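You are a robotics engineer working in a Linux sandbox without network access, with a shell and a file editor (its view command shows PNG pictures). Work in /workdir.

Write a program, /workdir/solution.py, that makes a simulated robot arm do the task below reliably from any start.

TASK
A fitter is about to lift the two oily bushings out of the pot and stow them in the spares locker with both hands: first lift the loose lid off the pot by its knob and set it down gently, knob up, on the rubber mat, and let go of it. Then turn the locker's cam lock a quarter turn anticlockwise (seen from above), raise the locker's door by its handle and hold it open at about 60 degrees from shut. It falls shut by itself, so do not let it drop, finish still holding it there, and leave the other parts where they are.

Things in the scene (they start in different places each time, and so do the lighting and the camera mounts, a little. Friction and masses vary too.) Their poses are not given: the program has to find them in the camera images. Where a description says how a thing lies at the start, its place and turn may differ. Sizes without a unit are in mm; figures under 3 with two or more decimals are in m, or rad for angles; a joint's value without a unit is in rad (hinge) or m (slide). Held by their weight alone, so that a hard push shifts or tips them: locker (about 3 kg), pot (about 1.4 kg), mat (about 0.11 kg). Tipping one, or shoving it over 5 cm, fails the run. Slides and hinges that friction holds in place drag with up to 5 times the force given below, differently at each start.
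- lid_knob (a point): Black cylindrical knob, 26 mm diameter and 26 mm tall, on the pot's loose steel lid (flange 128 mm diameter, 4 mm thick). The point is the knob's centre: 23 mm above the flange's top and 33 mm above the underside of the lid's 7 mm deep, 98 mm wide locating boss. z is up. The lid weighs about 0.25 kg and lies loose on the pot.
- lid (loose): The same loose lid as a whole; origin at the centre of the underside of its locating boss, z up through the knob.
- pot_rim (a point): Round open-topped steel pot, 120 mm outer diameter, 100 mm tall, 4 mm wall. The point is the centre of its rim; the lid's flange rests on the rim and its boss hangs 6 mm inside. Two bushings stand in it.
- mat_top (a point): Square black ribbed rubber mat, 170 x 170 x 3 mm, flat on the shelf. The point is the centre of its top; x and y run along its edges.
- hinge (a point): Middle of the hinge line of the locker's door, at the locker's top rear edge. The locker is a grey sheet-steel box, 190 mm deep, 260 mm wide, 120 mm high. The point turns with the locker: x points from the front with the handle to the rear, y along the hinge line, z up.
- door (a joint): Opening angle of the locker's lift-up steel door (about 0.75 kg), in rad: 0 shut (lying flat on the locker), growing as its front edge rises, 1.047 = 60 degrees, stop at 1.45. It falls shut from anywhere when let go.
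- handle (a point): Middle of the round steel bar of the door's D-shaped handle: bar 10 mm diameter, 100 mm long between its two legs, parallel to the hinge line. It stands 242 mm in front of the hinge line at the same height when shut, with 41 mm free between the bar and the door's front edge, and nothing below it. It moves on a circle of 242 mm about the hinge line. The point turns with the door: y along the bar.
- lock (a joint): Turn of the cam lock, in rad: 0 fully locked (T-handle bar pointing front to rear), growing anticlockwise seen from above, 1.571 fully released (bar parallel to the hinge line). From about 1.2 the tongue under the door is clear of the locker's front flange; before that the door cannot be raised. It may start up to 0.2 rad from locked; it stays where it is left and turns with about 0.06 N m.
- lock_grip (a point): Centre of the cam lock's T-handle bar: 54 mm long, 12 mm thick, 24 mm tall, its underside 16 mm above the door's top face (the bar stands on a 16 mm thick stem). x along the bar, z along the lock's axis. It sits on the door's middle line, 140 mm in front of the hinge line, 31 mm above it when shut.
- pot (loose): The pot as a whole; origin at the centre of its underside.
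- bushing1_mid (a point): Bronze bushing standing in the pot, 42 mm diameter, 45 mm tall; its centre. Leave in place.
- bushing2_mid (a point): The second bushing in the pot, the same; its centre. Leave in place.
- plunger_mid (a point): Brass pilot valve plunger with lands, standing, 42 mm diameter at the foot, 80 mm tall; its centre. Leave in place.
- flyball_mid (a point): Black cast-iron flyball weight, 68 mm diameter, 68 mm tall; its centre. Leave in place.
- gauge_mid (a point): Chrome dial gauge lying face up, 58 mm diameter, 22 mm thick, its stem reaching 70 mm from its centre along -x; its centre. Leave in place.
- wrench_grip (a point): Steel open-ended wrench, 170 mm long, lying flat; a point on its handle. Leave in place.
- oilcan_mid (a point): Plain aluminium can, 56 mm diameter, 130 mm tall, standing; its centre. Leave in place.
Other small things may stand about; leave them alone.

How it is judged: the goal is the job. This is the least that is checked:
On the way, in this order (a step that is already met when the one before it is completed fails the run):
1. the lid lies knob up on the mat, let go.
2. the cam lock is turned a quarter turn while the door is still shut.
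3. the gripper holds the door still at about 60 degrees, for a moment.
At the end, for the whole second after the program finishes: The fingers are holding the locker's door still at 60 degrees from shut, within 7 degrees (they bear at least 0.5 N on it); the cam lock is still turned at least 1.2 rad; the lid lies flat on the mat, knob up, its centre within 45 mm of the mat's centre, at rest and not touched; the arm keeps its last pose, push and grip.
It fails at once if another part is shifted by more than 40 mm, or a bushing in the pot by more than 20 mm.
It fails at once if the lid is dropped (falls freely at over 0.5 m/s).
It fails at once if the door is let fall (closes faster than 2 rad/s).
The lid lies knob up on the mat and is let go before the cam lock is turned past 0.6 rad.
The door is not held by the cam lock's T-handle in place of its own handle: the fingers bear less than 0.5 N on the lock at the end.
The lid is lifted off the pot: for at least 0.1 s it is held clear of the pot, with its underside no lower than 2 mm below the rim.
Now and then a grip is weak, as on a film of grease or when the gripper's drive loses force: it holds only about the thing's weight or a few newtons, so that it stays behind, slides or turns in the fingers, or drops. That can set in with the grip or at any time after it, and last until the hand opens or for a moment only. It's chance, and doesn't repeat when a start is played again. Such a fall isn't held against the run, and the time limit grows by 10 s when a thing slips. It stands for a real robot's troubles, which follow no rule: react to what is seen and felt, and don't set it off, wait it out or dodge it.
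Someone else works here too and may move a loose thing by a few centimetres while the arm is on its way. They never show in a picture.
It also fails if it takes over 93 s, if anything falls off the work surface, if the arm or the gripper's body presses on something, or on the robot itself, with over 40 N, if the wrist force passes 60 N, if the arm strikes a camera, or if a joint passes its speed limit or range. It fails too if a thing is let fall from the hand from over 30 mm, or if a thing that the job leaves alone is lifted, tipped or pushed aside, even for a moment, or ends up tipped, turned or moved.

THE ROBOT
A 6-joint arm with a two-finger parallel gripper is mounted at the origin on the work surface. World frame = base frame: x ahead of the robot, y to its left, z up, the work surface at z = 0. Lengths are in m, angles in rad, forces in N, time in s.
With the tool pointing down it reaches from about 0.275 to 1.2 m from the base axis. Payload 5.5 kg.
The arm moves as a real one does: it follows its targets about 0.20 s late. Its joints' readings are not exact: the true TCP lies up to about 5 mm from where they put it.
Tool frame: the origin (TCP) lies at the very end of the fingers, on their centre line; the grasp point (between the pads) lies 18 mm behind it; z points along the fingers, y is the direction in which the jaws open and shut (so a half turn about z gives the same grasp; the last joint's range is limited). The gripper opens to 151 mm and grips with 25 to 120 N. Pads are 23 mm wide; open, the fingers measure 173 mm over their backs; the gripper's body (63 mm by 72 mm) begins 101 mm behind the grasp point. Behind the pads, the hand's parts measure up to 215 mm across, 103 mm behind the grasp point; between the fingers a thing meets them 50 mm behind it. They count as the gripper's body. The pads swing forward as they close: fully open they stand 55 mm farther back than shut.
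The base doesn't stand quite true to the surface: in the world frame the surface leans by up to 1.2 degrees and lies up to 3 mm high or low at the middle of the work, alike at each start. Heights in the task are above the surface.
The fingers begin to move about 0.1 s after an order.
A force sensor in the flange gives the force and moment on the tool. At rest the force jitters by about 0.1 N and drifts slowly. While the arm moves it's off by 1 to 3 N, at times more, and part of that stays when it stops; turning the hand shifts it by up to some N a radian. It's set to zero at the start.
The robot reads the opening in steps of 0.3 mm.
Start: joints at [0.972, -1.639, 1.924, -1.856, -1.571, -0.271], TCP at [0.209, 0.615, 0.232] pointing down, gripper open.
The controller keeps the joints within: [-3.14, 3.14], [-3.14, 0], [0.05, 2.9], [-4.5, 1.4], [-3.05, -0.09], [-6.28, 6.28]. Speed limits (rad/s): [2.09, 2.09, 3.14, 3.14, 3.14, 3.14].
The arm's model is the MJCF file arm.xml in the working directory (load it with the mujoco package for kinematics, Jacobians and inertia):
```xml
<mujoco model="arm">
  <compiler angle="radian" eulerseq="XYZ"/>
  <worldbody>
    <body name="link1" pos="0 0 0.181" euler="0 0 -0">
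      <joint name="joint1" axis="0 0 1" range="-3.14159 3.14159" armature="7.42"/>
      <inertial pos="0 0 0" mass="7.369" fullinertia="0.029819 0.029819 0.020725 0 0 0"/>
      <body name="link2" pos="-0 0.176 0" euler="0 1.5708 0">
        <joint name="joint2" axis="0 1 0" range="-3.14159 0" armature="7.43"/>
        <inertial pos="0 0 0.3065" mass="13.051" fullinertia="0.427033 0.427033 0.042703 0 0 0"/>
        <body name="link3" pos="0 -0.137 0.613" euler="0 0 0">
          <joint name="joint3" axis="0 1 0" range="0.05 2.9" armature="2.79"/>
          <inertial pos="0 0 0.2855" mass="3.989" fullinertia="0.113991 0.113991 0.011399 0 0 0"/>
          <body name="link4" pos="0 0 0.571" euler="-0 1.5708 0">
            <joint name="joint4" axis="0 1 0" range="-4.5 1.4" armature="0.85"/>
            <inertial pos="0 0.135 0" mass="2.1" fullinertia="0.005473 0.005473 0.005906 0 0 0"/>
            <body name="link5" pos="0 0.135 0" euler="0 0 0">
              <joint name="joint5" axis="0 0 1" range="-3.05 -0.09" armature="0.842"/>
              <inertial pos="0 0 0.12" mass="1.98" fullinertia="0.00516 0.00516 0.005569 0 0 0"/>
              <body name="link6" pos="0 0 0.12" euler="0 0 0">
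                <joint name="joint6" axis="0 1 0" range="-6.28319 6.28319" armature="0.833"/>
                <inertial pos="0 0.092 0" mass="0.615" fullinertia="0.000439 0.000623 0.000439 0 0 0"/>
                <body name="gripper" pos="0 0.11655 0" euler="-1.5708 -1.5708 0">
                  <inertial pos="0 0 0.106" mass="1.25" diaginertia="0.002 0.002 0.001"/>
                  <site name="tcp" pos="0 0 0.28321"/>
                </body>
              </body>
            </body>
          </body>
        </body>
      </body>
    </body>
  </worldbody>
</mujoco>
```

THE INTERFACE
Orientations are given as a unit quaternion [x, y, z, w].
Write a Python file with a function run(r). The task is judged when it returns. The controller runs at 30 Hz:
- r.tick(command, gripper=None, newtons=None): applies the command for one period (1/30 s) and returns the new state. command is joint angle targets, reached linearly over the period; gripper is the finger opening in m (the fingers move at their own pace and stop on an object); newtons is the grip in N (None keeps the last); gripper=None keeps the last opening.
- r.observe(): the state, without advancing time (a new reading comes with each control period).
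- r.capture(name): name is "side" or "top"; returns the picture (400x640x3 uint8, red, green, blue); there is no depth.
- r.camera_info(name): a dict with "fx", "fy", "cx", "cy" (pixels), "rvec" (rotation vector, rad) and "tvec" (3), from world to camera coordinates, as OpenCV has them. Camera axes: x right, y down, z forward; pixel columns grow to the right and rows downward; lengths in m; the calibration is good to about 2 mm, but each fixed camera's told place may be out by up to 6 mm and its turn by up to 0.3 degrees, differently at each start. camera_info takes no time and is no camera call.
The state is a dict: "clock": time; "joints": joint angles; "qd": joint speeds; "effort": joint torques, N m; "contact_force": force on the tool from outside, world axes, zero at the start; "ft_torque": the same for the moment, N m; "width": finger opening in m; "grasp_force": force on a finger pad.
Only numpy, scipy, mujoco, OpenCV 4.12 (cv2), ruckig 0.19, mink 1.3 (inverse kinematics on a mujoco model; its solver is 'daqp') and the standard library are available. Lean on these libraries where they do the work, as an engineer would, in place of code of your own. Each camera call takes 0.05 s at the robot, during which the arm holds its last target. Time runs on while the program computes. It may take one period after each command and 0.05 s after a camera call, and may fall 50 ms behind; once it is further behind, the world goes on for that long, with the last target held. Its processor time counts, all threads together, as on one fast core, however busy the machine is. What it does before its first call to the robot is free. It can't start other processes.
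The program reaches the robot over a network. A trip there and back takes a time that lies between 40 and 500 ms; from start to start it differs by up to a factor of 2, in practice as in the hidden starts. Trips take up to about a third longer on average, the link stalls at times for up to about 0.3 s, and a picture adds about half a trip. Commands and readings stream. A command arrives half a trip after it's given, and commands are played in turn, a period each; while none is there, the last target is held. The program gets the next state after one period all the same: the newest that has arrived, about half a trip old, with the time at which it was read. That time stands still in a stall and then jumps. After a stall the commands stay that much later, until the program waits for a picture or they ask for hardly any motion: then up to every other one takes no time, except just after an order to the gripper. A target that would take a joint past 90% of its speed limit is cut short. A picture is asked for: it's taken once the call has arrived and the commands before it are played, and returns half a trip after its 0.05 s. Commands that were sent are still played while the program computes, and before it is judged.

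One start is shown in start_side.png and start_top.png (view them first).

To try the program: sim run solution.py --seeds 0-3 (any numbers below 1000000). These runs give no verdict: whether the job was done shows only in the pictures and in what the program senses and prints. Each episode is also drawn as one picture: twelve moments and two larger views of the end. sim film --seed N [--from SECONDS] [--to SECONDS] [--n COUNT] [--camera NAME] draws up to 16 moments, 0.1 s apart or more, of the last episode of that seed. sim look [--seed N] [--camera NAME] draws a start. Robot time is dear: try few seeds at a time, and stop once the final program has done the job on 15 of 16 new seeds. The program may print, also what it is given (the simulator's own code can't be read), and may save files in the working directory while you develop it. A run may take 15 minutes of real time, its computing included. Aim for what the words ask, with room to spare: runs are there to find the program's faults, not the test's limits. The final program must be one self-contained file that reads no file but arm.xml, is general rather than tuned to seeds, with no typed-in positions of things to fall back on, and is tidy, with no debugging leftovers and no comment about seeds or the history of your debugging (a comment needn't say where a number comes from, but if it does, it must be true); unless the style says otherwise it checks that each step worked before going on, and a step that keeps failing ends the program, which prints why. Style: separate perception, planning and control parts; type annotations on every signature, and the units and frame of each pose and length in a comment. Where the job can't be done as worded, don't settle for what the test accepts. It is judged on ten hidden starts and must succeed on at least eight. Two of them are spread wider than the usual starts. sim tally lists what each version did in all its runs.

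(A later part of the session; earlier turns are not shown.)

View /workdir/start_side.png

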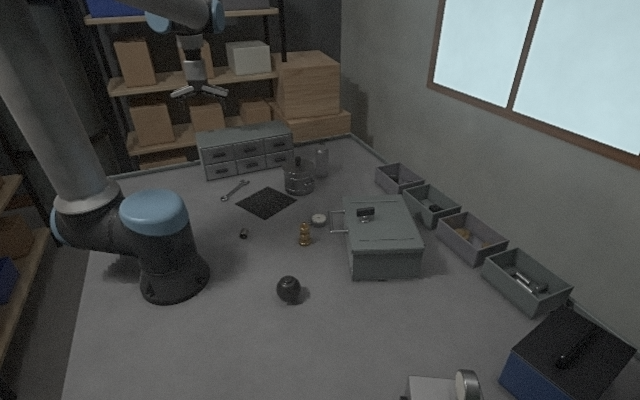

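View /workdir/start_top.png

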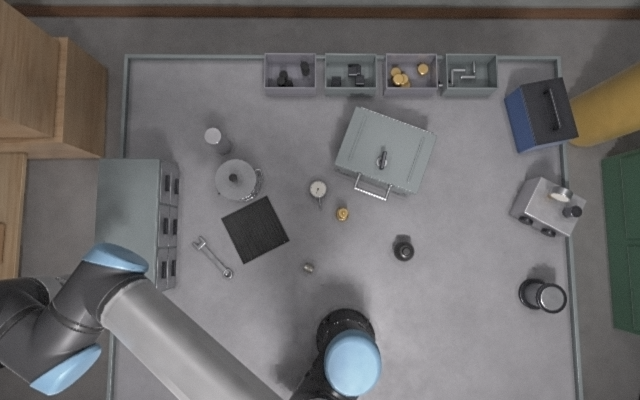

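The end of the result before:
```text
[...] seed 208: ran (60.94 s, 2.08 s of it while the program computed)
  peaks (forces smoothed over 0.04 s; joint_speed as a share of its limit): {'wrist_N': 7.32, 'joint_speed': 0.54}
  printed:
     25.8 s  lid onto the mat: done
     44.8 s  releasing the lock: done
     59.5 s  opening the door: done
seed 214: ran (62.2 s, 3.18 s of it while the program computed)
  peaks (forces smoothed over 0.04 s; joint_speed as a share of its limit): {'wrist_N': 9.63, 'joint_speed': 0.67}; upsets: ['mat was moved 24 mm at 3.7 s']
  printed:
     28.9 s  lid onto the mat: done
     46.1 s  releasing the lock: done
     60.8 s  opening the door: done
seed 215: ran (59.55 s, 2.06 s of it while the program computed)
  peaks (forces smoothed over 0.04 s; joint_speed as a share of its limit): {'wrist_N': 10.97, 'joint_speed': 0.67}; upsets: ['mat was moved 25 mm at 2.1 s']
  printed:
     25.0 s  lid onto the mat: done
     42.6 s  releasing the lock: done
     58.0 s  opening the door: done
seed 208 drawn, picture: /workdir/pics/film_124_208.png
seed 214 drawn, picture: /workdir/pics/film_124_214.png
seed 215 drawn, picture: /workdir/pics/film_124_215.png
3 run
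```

```bash
cd /workdir && md5sum solution.py && sim run solution.py --seeds 400-407
```

View /workdir/pics/film_124_214.png

```text
1f8eab0cced5800d19bf56d55b78b563  solution.py
seed 400: ran (62.74 s, 1.92 s of it while the program computed)
  peaks (forces smoothed over 0.04 s; joint_speed as a share of its limit): {'wrist_N': 8.37, 'joint_speed': 0.66}
  printed:
     26.9 s  lid onto the mat: done
     46.4 s  releasing the lock: done
     61.3 s  opening the door: done
seed 401: ran (73.25 s, 2.65 s of it while the program computed)
  peaks (forces smoothed over 0.04 s; joint_speed as a share of its limit): {'wrist_N': 10.97, 'joint_speed': 0.7}; upsets: ['mat was moved 19 mm at 24.4 s']
  printed:
     14.8 s  lid onto the mat: it slipped in the fingers
     37.9 s  lid onto the mat: done
     56.8 s  releasing the lock: done
     71.8 s  opening the door: done
seed 402: ran (63.11 s, 1.92 s of it while the program computed)
  peaks (forces smoothed over 0.04 s; joint_speed as a share of its limit): {'wrist_N': 13.04, 'joint_speed': 0.66}; upsets: ['mat was moved 20 mm at 2.4 s']
  printed:
     28.4 s  lid onto the mat: done
     46.6 s  releasing the lock: done
     61.6 s  opening the door: done
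seed 403: ran (64.67 s, 1.83 s of it while the program computed)
  peaks (forces smoothed over 0.04 s; joint_speed as a share of its limit): {'wrist_N': 12.53, 'joint_speed': 0.63}; upsets: ['mat was moved 28 mm at 9.0 s']
  printed:
     28.5 s  lid onto the mat: done
     47.2 s  releasing the lock: done
     63.2 s  opening the door: done
seed 404: ran (62.34 s, 2.14 s of it while the program computed)
  peaks (forces smoothed over 0.04 s; joint_speed as a share of its limit): {'wrist_N': 8.48, 'joint_speed': 0.61}; upsets: ['mat was moved 27 mm at 13.6 s']
  printed:
     27.2 s  lid onto the mat: done
     46.3 s  releasing the lock: done
     60.9 s  opening the door: done
seed 405: ran (62.68 s, 2.1 s of it while the program computed)
  peaks (forces smoothed over 0.04 s; joint_speed as a share of its limit): {'wrist_N': 9.54, 'joint_speed': 0.62}
  printed:
     27.2 s  lid onto the mat: done
     46.3 s  releasing the lock: done
     61.2 s  opening the door: done
seed 406: ran (59.34 s, 1.91 s of it while the program computed)
  peaks (forces smoothed over 0.04 s; joint_speed as a share of its limit): {'wrist_N': 9.15, 'joint_speed': 0.71}
  printed:
     25.9 s  lid onto the mat: done
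     43.9 s  releasing the lock: done
     57.9 s  opening the door: done
seed 407: ran (64.09 s, 1.99 s of it while the program computed)
  peaks (forces smoothed over 0.04 s; joint_speed as a share of its limit): {'wrist_N': 15.51, 'joint_speed': 0.68}
  printed:
     27.2 s  lid onto the mat: done
     46.6 s  releasing the lock: done
     62.6 s  opening the door: done
seed 400 drawn, picture: /workdir/pics/film_132_400.png
seed 401 drawn, picture: /workdir/pics/film_132_401.png
seed 402 drawn, picture: /workdir/pics/film_132_402.png
seed 403 drawn, picture: /workdir/pics/film_132_403.png
seed 404 drawn, picture: /workdir/pics/film_132_404.png
seed 405 drawn, picture: /workdir/pics/film_132_405.png
seed 406 drawn, picture: /workdir/pics/film_132_406.png
seed 407 drawn, picture: /workdir/pics/film_132_407.png
8 run
```

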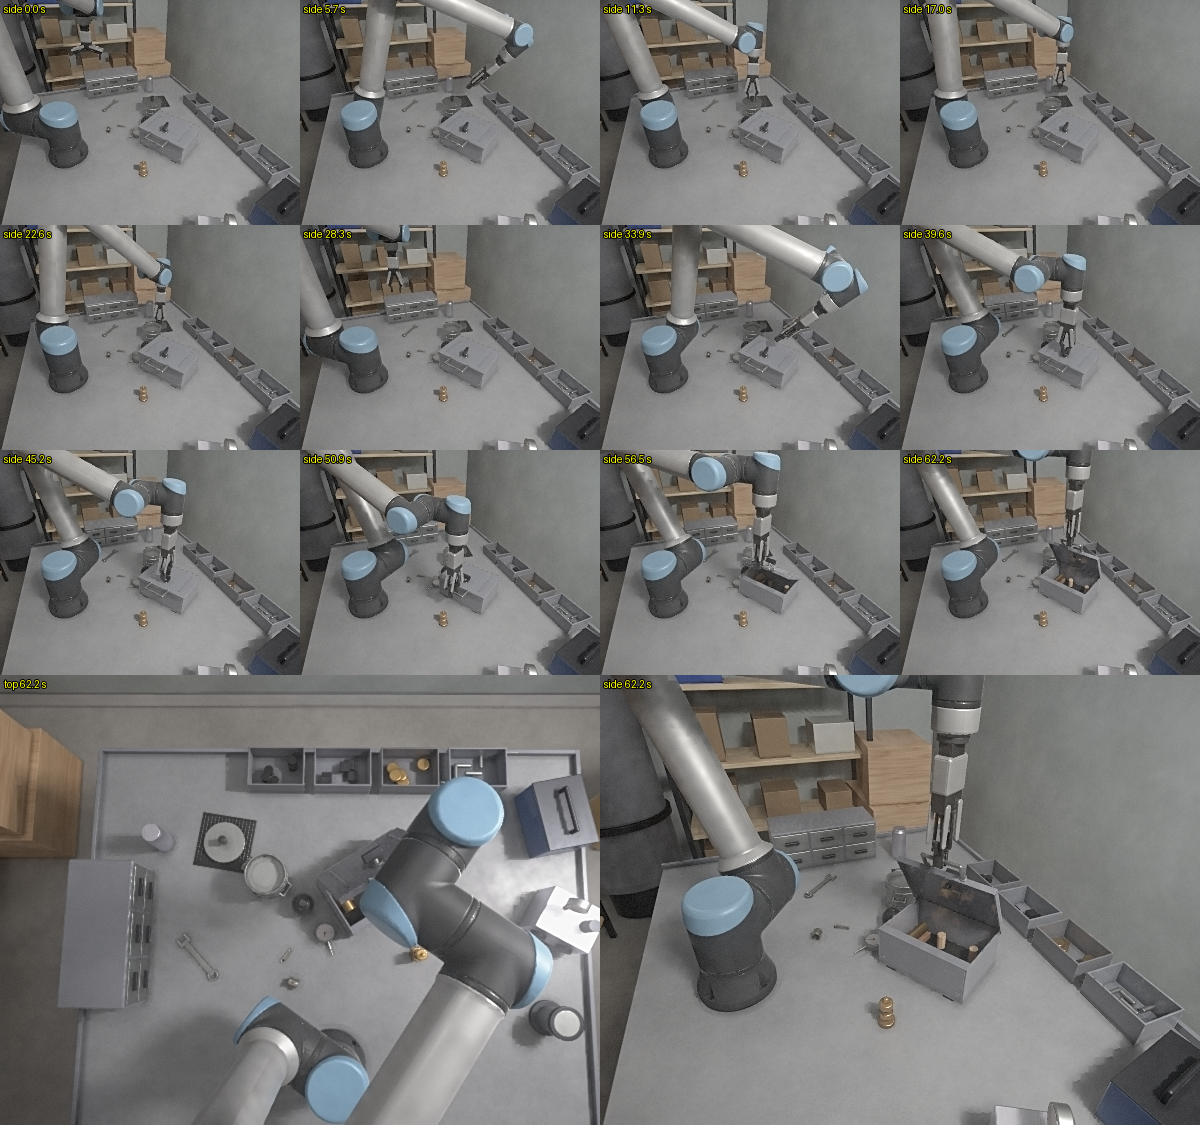

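```bash
cd /workdir && sim run solution.py --seeds 408-415 | grep -v drawn; python - <<'E'
import cv2,glob,numpy as np
for k,lo in enumerate((400,408)):
    T=[]
    for s in range(lo,lo+8):
        im=cv2.imread(sorted(glob.glob(f'pics/film_*_{s}.png'))[-1])[675:]
        t=np.hstack([im[40:330,100:560],im[110:400,760:1200]]); cv2.putText(t,str(s),(5,20),0,.7,(0,255,255),2); T.append(t)
    cv2.imwrite(f'pics/m{k}.png',np.vstack([np.hstack(T[i:i+2]) for i in range(0,8,2)]))
E
```

View /workdir/pics/m0.png

View /workdir/pics/m1.png

```text
seed 408: ran (62.5 s, 2.15 s of it while the program computed)
  peaks (forces smoothed over 0.04 s; joint_speed as a share of its limit): {'wrist_N': 8.97, 'joint_speed': 0.64}; upsets: ['mat was moved 26 mm at 2.4 s']
  printed:
     27.0 s  lid onto the mat: done
     46.4 s  releasing the lock: done
     61.0 s  opening the door: done
seed 409: ran (62.2 s, 1.93 s of it while the program computed)
  peaks (forces smoothed over 0.04 s; joint_speed as a share of its limit): {'wrist_N': 9.36, 'joint_speed': 0.79}
  printed:
     26.6 s  lid onto the mat: done
     45.7 s  releasing the lock: done
     60.7 s  opening the door: done
seed 410: ran (58.59 s, 2.02 s of it while the program computed)
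  peaks (forces smoothed over 0.04 s; joint_speed as a share of its limit): {'wrist_N': 9.12, 'joint_speed': 0.72}
  printed:
     24.4 s  lid onto the mat: done
     42.7 s  releasing the lock: done
     57.2 s  opening the door: done
seed 411: ran (59.62 s, 2.01 s of it while the program computed)
  peaks (forces smoothed over 0.04 s; joint_speed as a share of its limit): {'wrist_N': 7.61, 'joint_speed': 0.82}; upsets: ['mat was moved 29 mm at 12.8 s']
  printed:
     26.3 s  lid onto the mat: done
     43.9 s  releasing the lock: done
     58.2 s  opening the door: done
seed 412: ran (62.38 s, 1.88 s of it while the program computed)
  peaks (forces smoothed over 0.04 s; joint_speed as a share of its limit): {'wrist_N': 9.26, 'joint_speed': 0.64}
  printed:
     26.3 s  lid onto the mat: done
     45.9 s  releasing the lock: done
     60.9 s  opening the door: done
seed 413: ran (63.02 s, 1.79 s of it while the program computed)
  peaks (forces smoothed over 0.04 s; joint_speed as a share of its limit): {'wrist_N': 7.51, 'joint_speed': 0.65}; upsets: ['mat was moved 29 mm at 13.2 s']
  printed:
     28.3 s  lid onto the mat: done
     46.6 s  releasing the lock: done
     61.6 s  opening the door: done
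seed 414: ran (60.03 s, 2.25 s of it while the program computed)
  peaks (forces smoothed over 0.04 s; joint_speed as a share of its limit): {'wrist_N': 9.14, 'joint_speed': 0.69}
  printed:
     25.0 s  lid onto the mat: done
     43.5 s  releasing the lock: done
     58.6 s  opening the door: done
seed 415: ran (62.56 s, 2.03 s of it while the program computed)
  peaks (forces smoothed over 0.04 s; joint_speed as a share of its limit): {'wrist_N': 9.7, 'joint_speed': 0.75}
  printed:
     27.2 s  lid onto the mat: done
     46.1 s  releasing the lock: done
     61.1 s  opening the door: done
8 run
```

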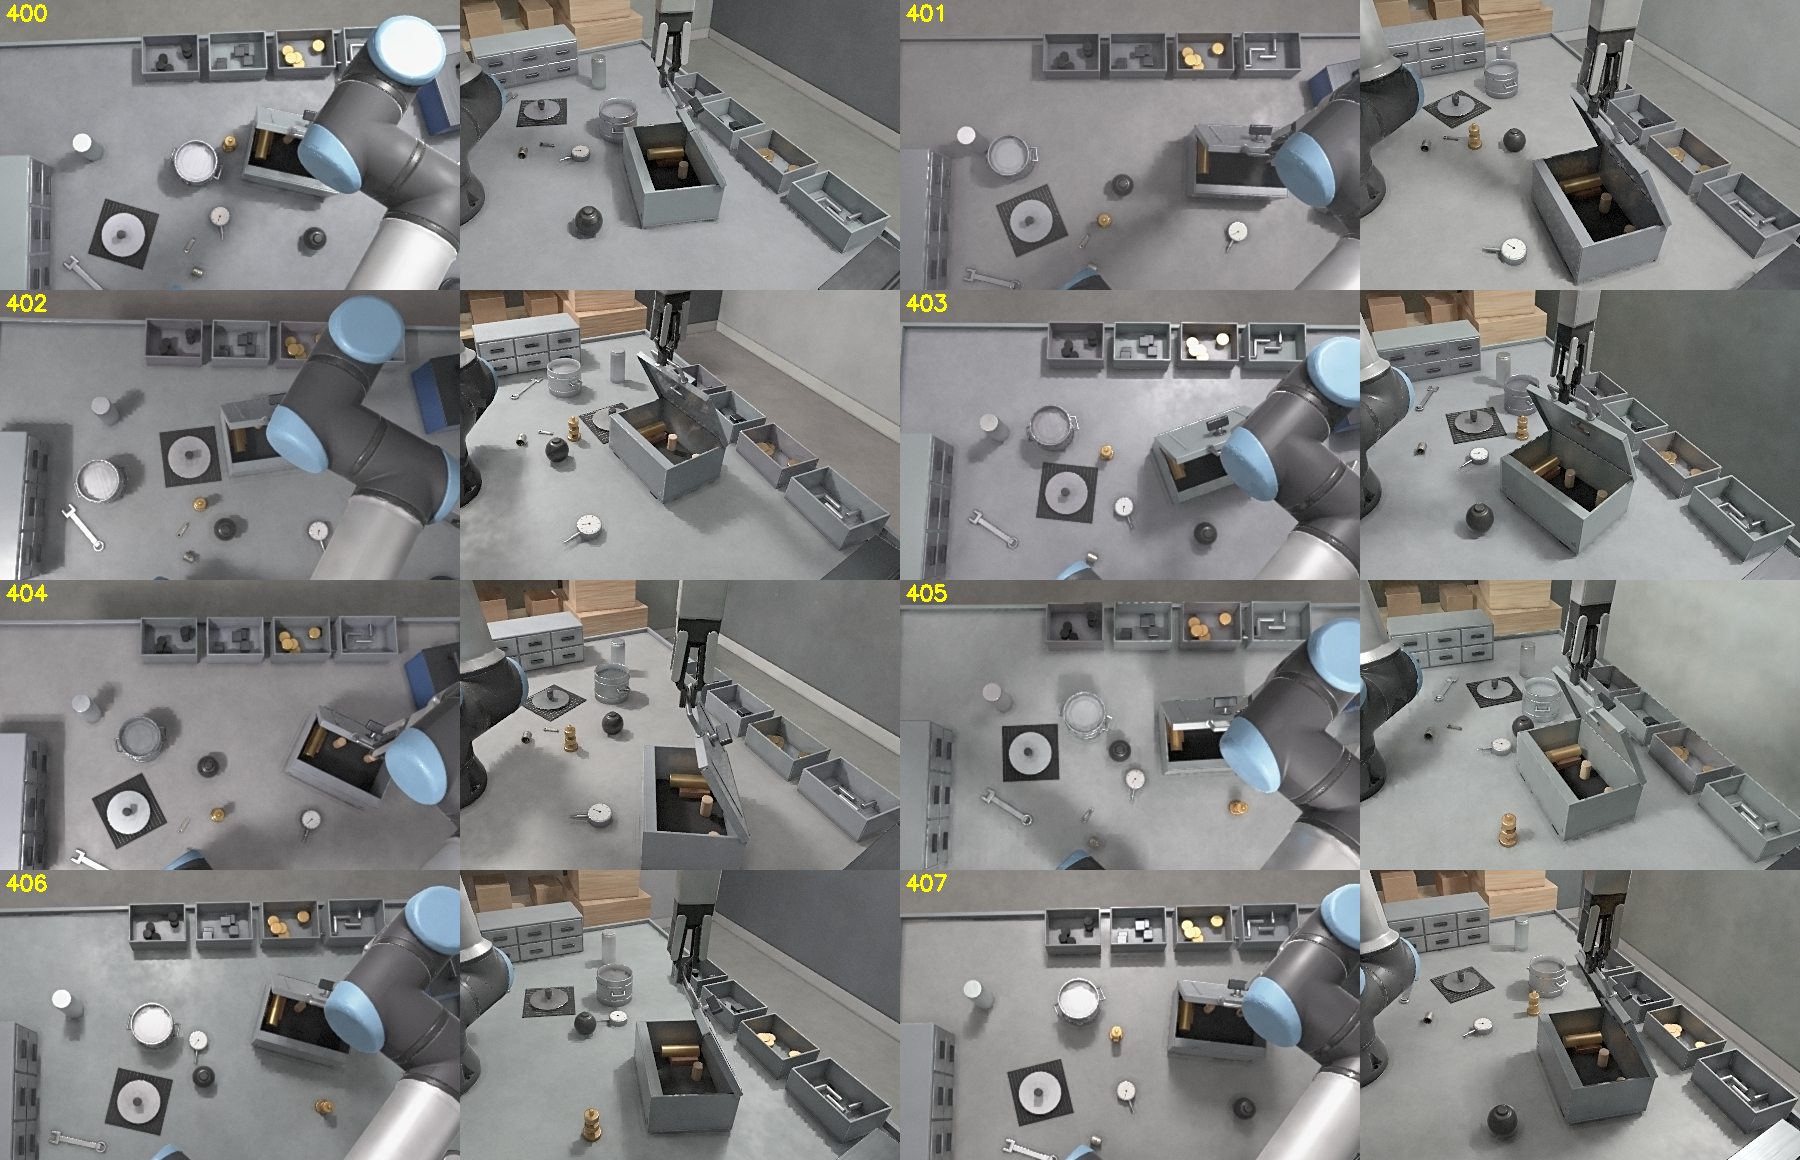

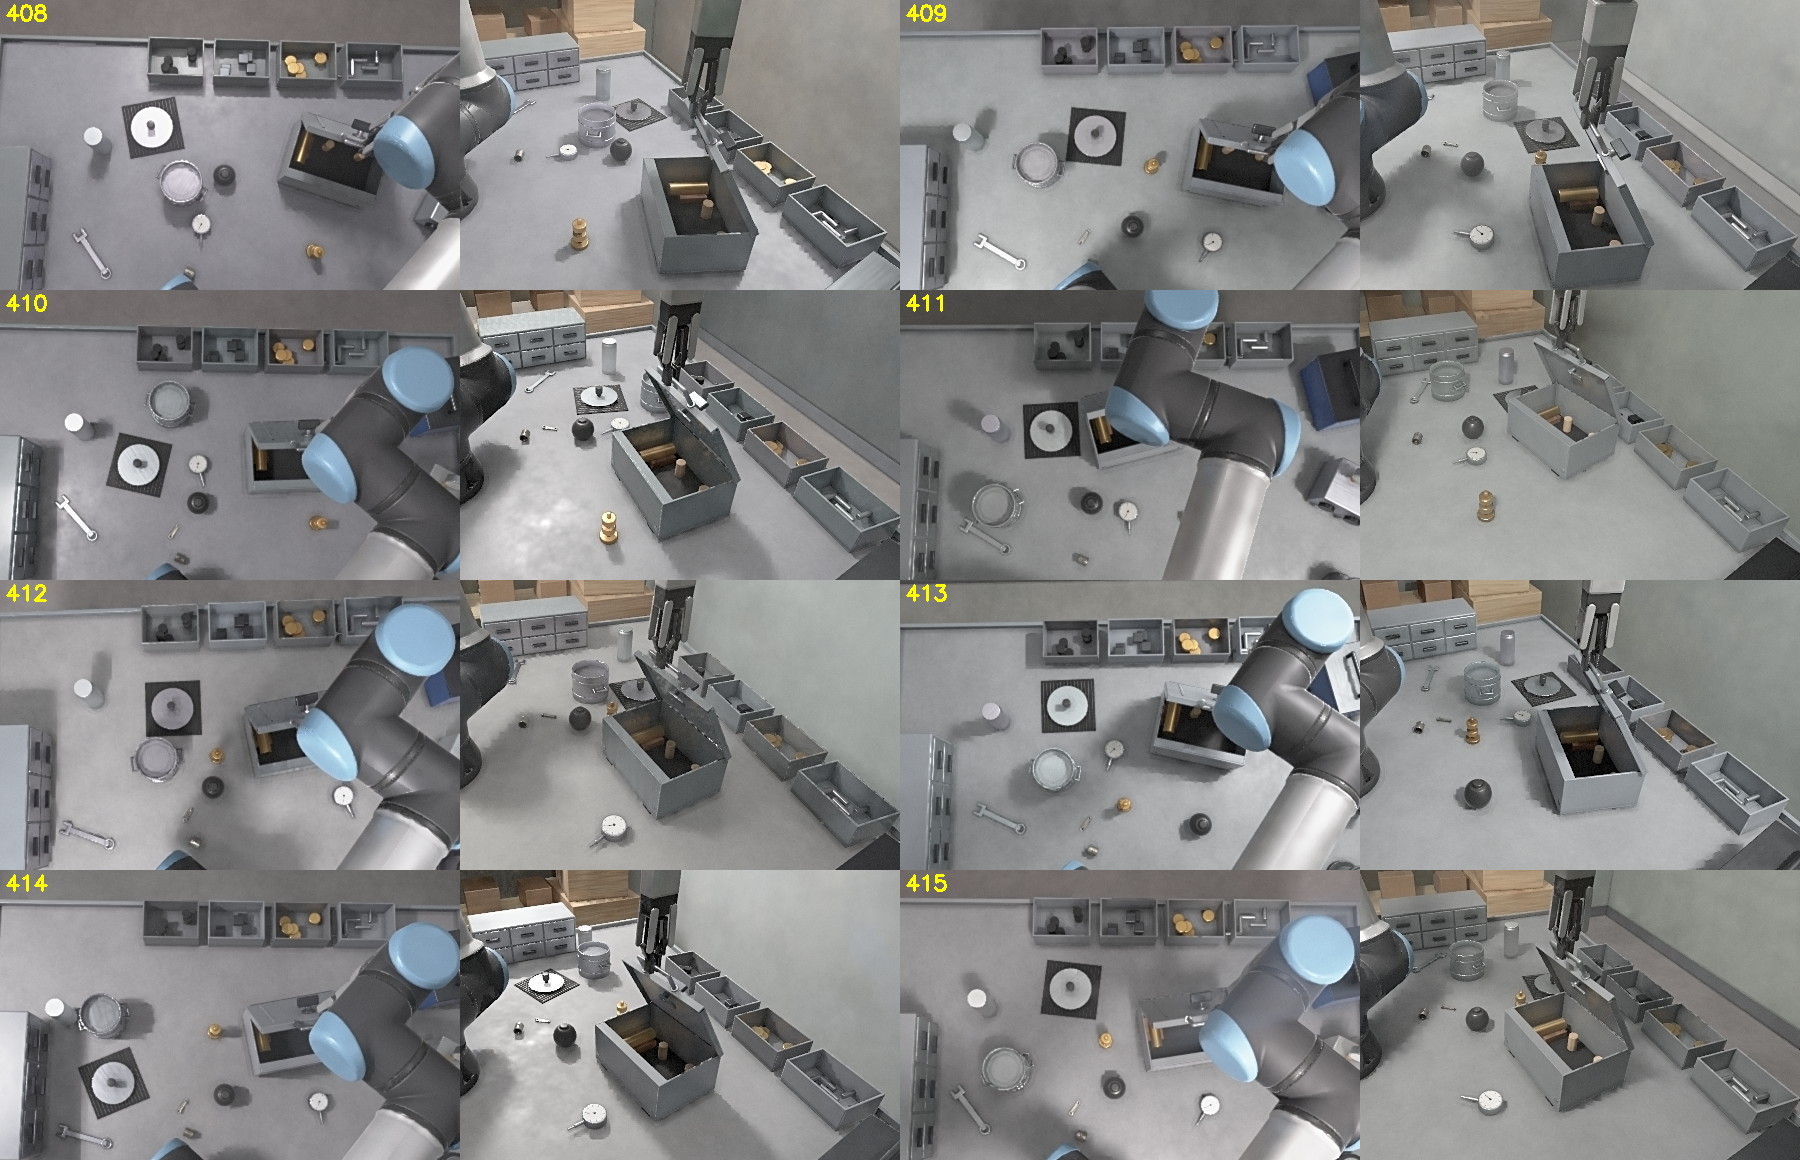

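```bash
cd /workdir && sim film --seed 401 --from 9.5 --to 13 --n 12; sim tally | tail -25; md5sum solution.py; python - <<'E'
import ast,re
s=open('solution.py').read(); t=ast.parse(s)
for n in ast.walk(t):
    if isinstance(n,ast.FunctionDef):
        if n.returns is None or any(a.annotation is None and a.arg!='self' for a in n.args.args): print('untyped',n.name)
        if len(re.findall(r'\b'+n.name+r'\b',s))<2: print('unused',n.name)
for m in set(re.findall(r'^([A-Z_]+) =',s,re.M)):
    if len(re.findall(r'\b'+m+r'\b',s))<2: print('unused',m)
print(re.findall(r'(?i)seed|debug|todo|open\(',s))
E
```

```text
picture: /workdir/pics/part_1_401.png
versions 1-6: 24 runs
version 7, dev.py: 4 runs, on seeds 9-12; peak wrist force 10 N, highest fall 0 mm, largest shift of a thing to be left alone 0 mm
version 8, dev.py: 8 runs, on seeds 12-19; peak wrist force 11 N, highest fall 0 mm, largest shift of a thing to be left alone 0 mm
version 9, f1.py: 2 runs, on seeds 16-17; peak wrist force 12 N, highest fall 117 mm, largest shift of a thing to be left alone 1 mm
version 10, f2.py: 1 runs, on seeds 18; peak wrist force 10 N, highest fall 4 mm, largest shift of a thing to be left alone 0 mm
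version 11, dev.py: 4 runs, on seeds 20-23; peak wrist force 10 N, highest fall 0 mm, largest shift of a thing to be left alone 0 mm
version 12, solution.py: 8 runs, on seeds 100-107; peak wrist force 13 N, highest fall 0 mm, largest shift of a thing to be left alone 1 mm
version 13, dev.py: 1 runs, on seeds 100; peak wrist force 12 N, highest fall 0 mm, largest shift of a thing to be left alone 0 mm
version 14, dev.py: 1 runs, on seeds 100; peak wrist force 16 N, highest fall 0 mm, largest shift of a thing to be left alone 0 mm
version 15, solution.py: 17 runs, on seeds 100,200-215; peak wrist force 62 N, highest fall 0 mm, largest shift of a thing to be left alone 0 mm
version 16, grab.py: 50 runs, on seeds 214-215,300-347; peak wrist force 0 N, highest fall 0 mm, largest shift of a thing to be left alone 0 mm
version 17, dev.py: 1 runs, on seeds 208; peak wrist force 62 N, highest fall 0 mm, largest shift of a thing to be left alone 0 mm
version 18, solution.py as it stands: 19 runs, on seeds 208,214-215,400-415; peak wrist force 16 N, highest fall 0 mm, largest shift of a thing to be left alone 1 mm
1f8eab0cced5800d19bf56d55b78b563  solution.py
unused run
[]
```

View /workdir/pics/part_1_401.png

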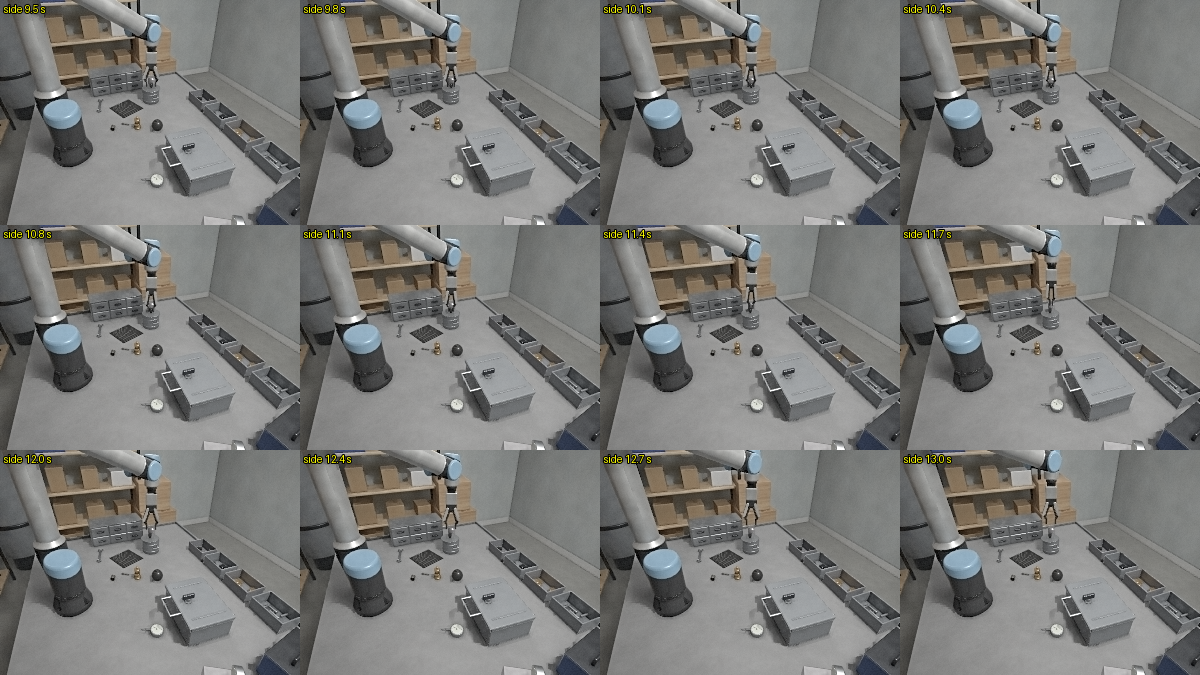

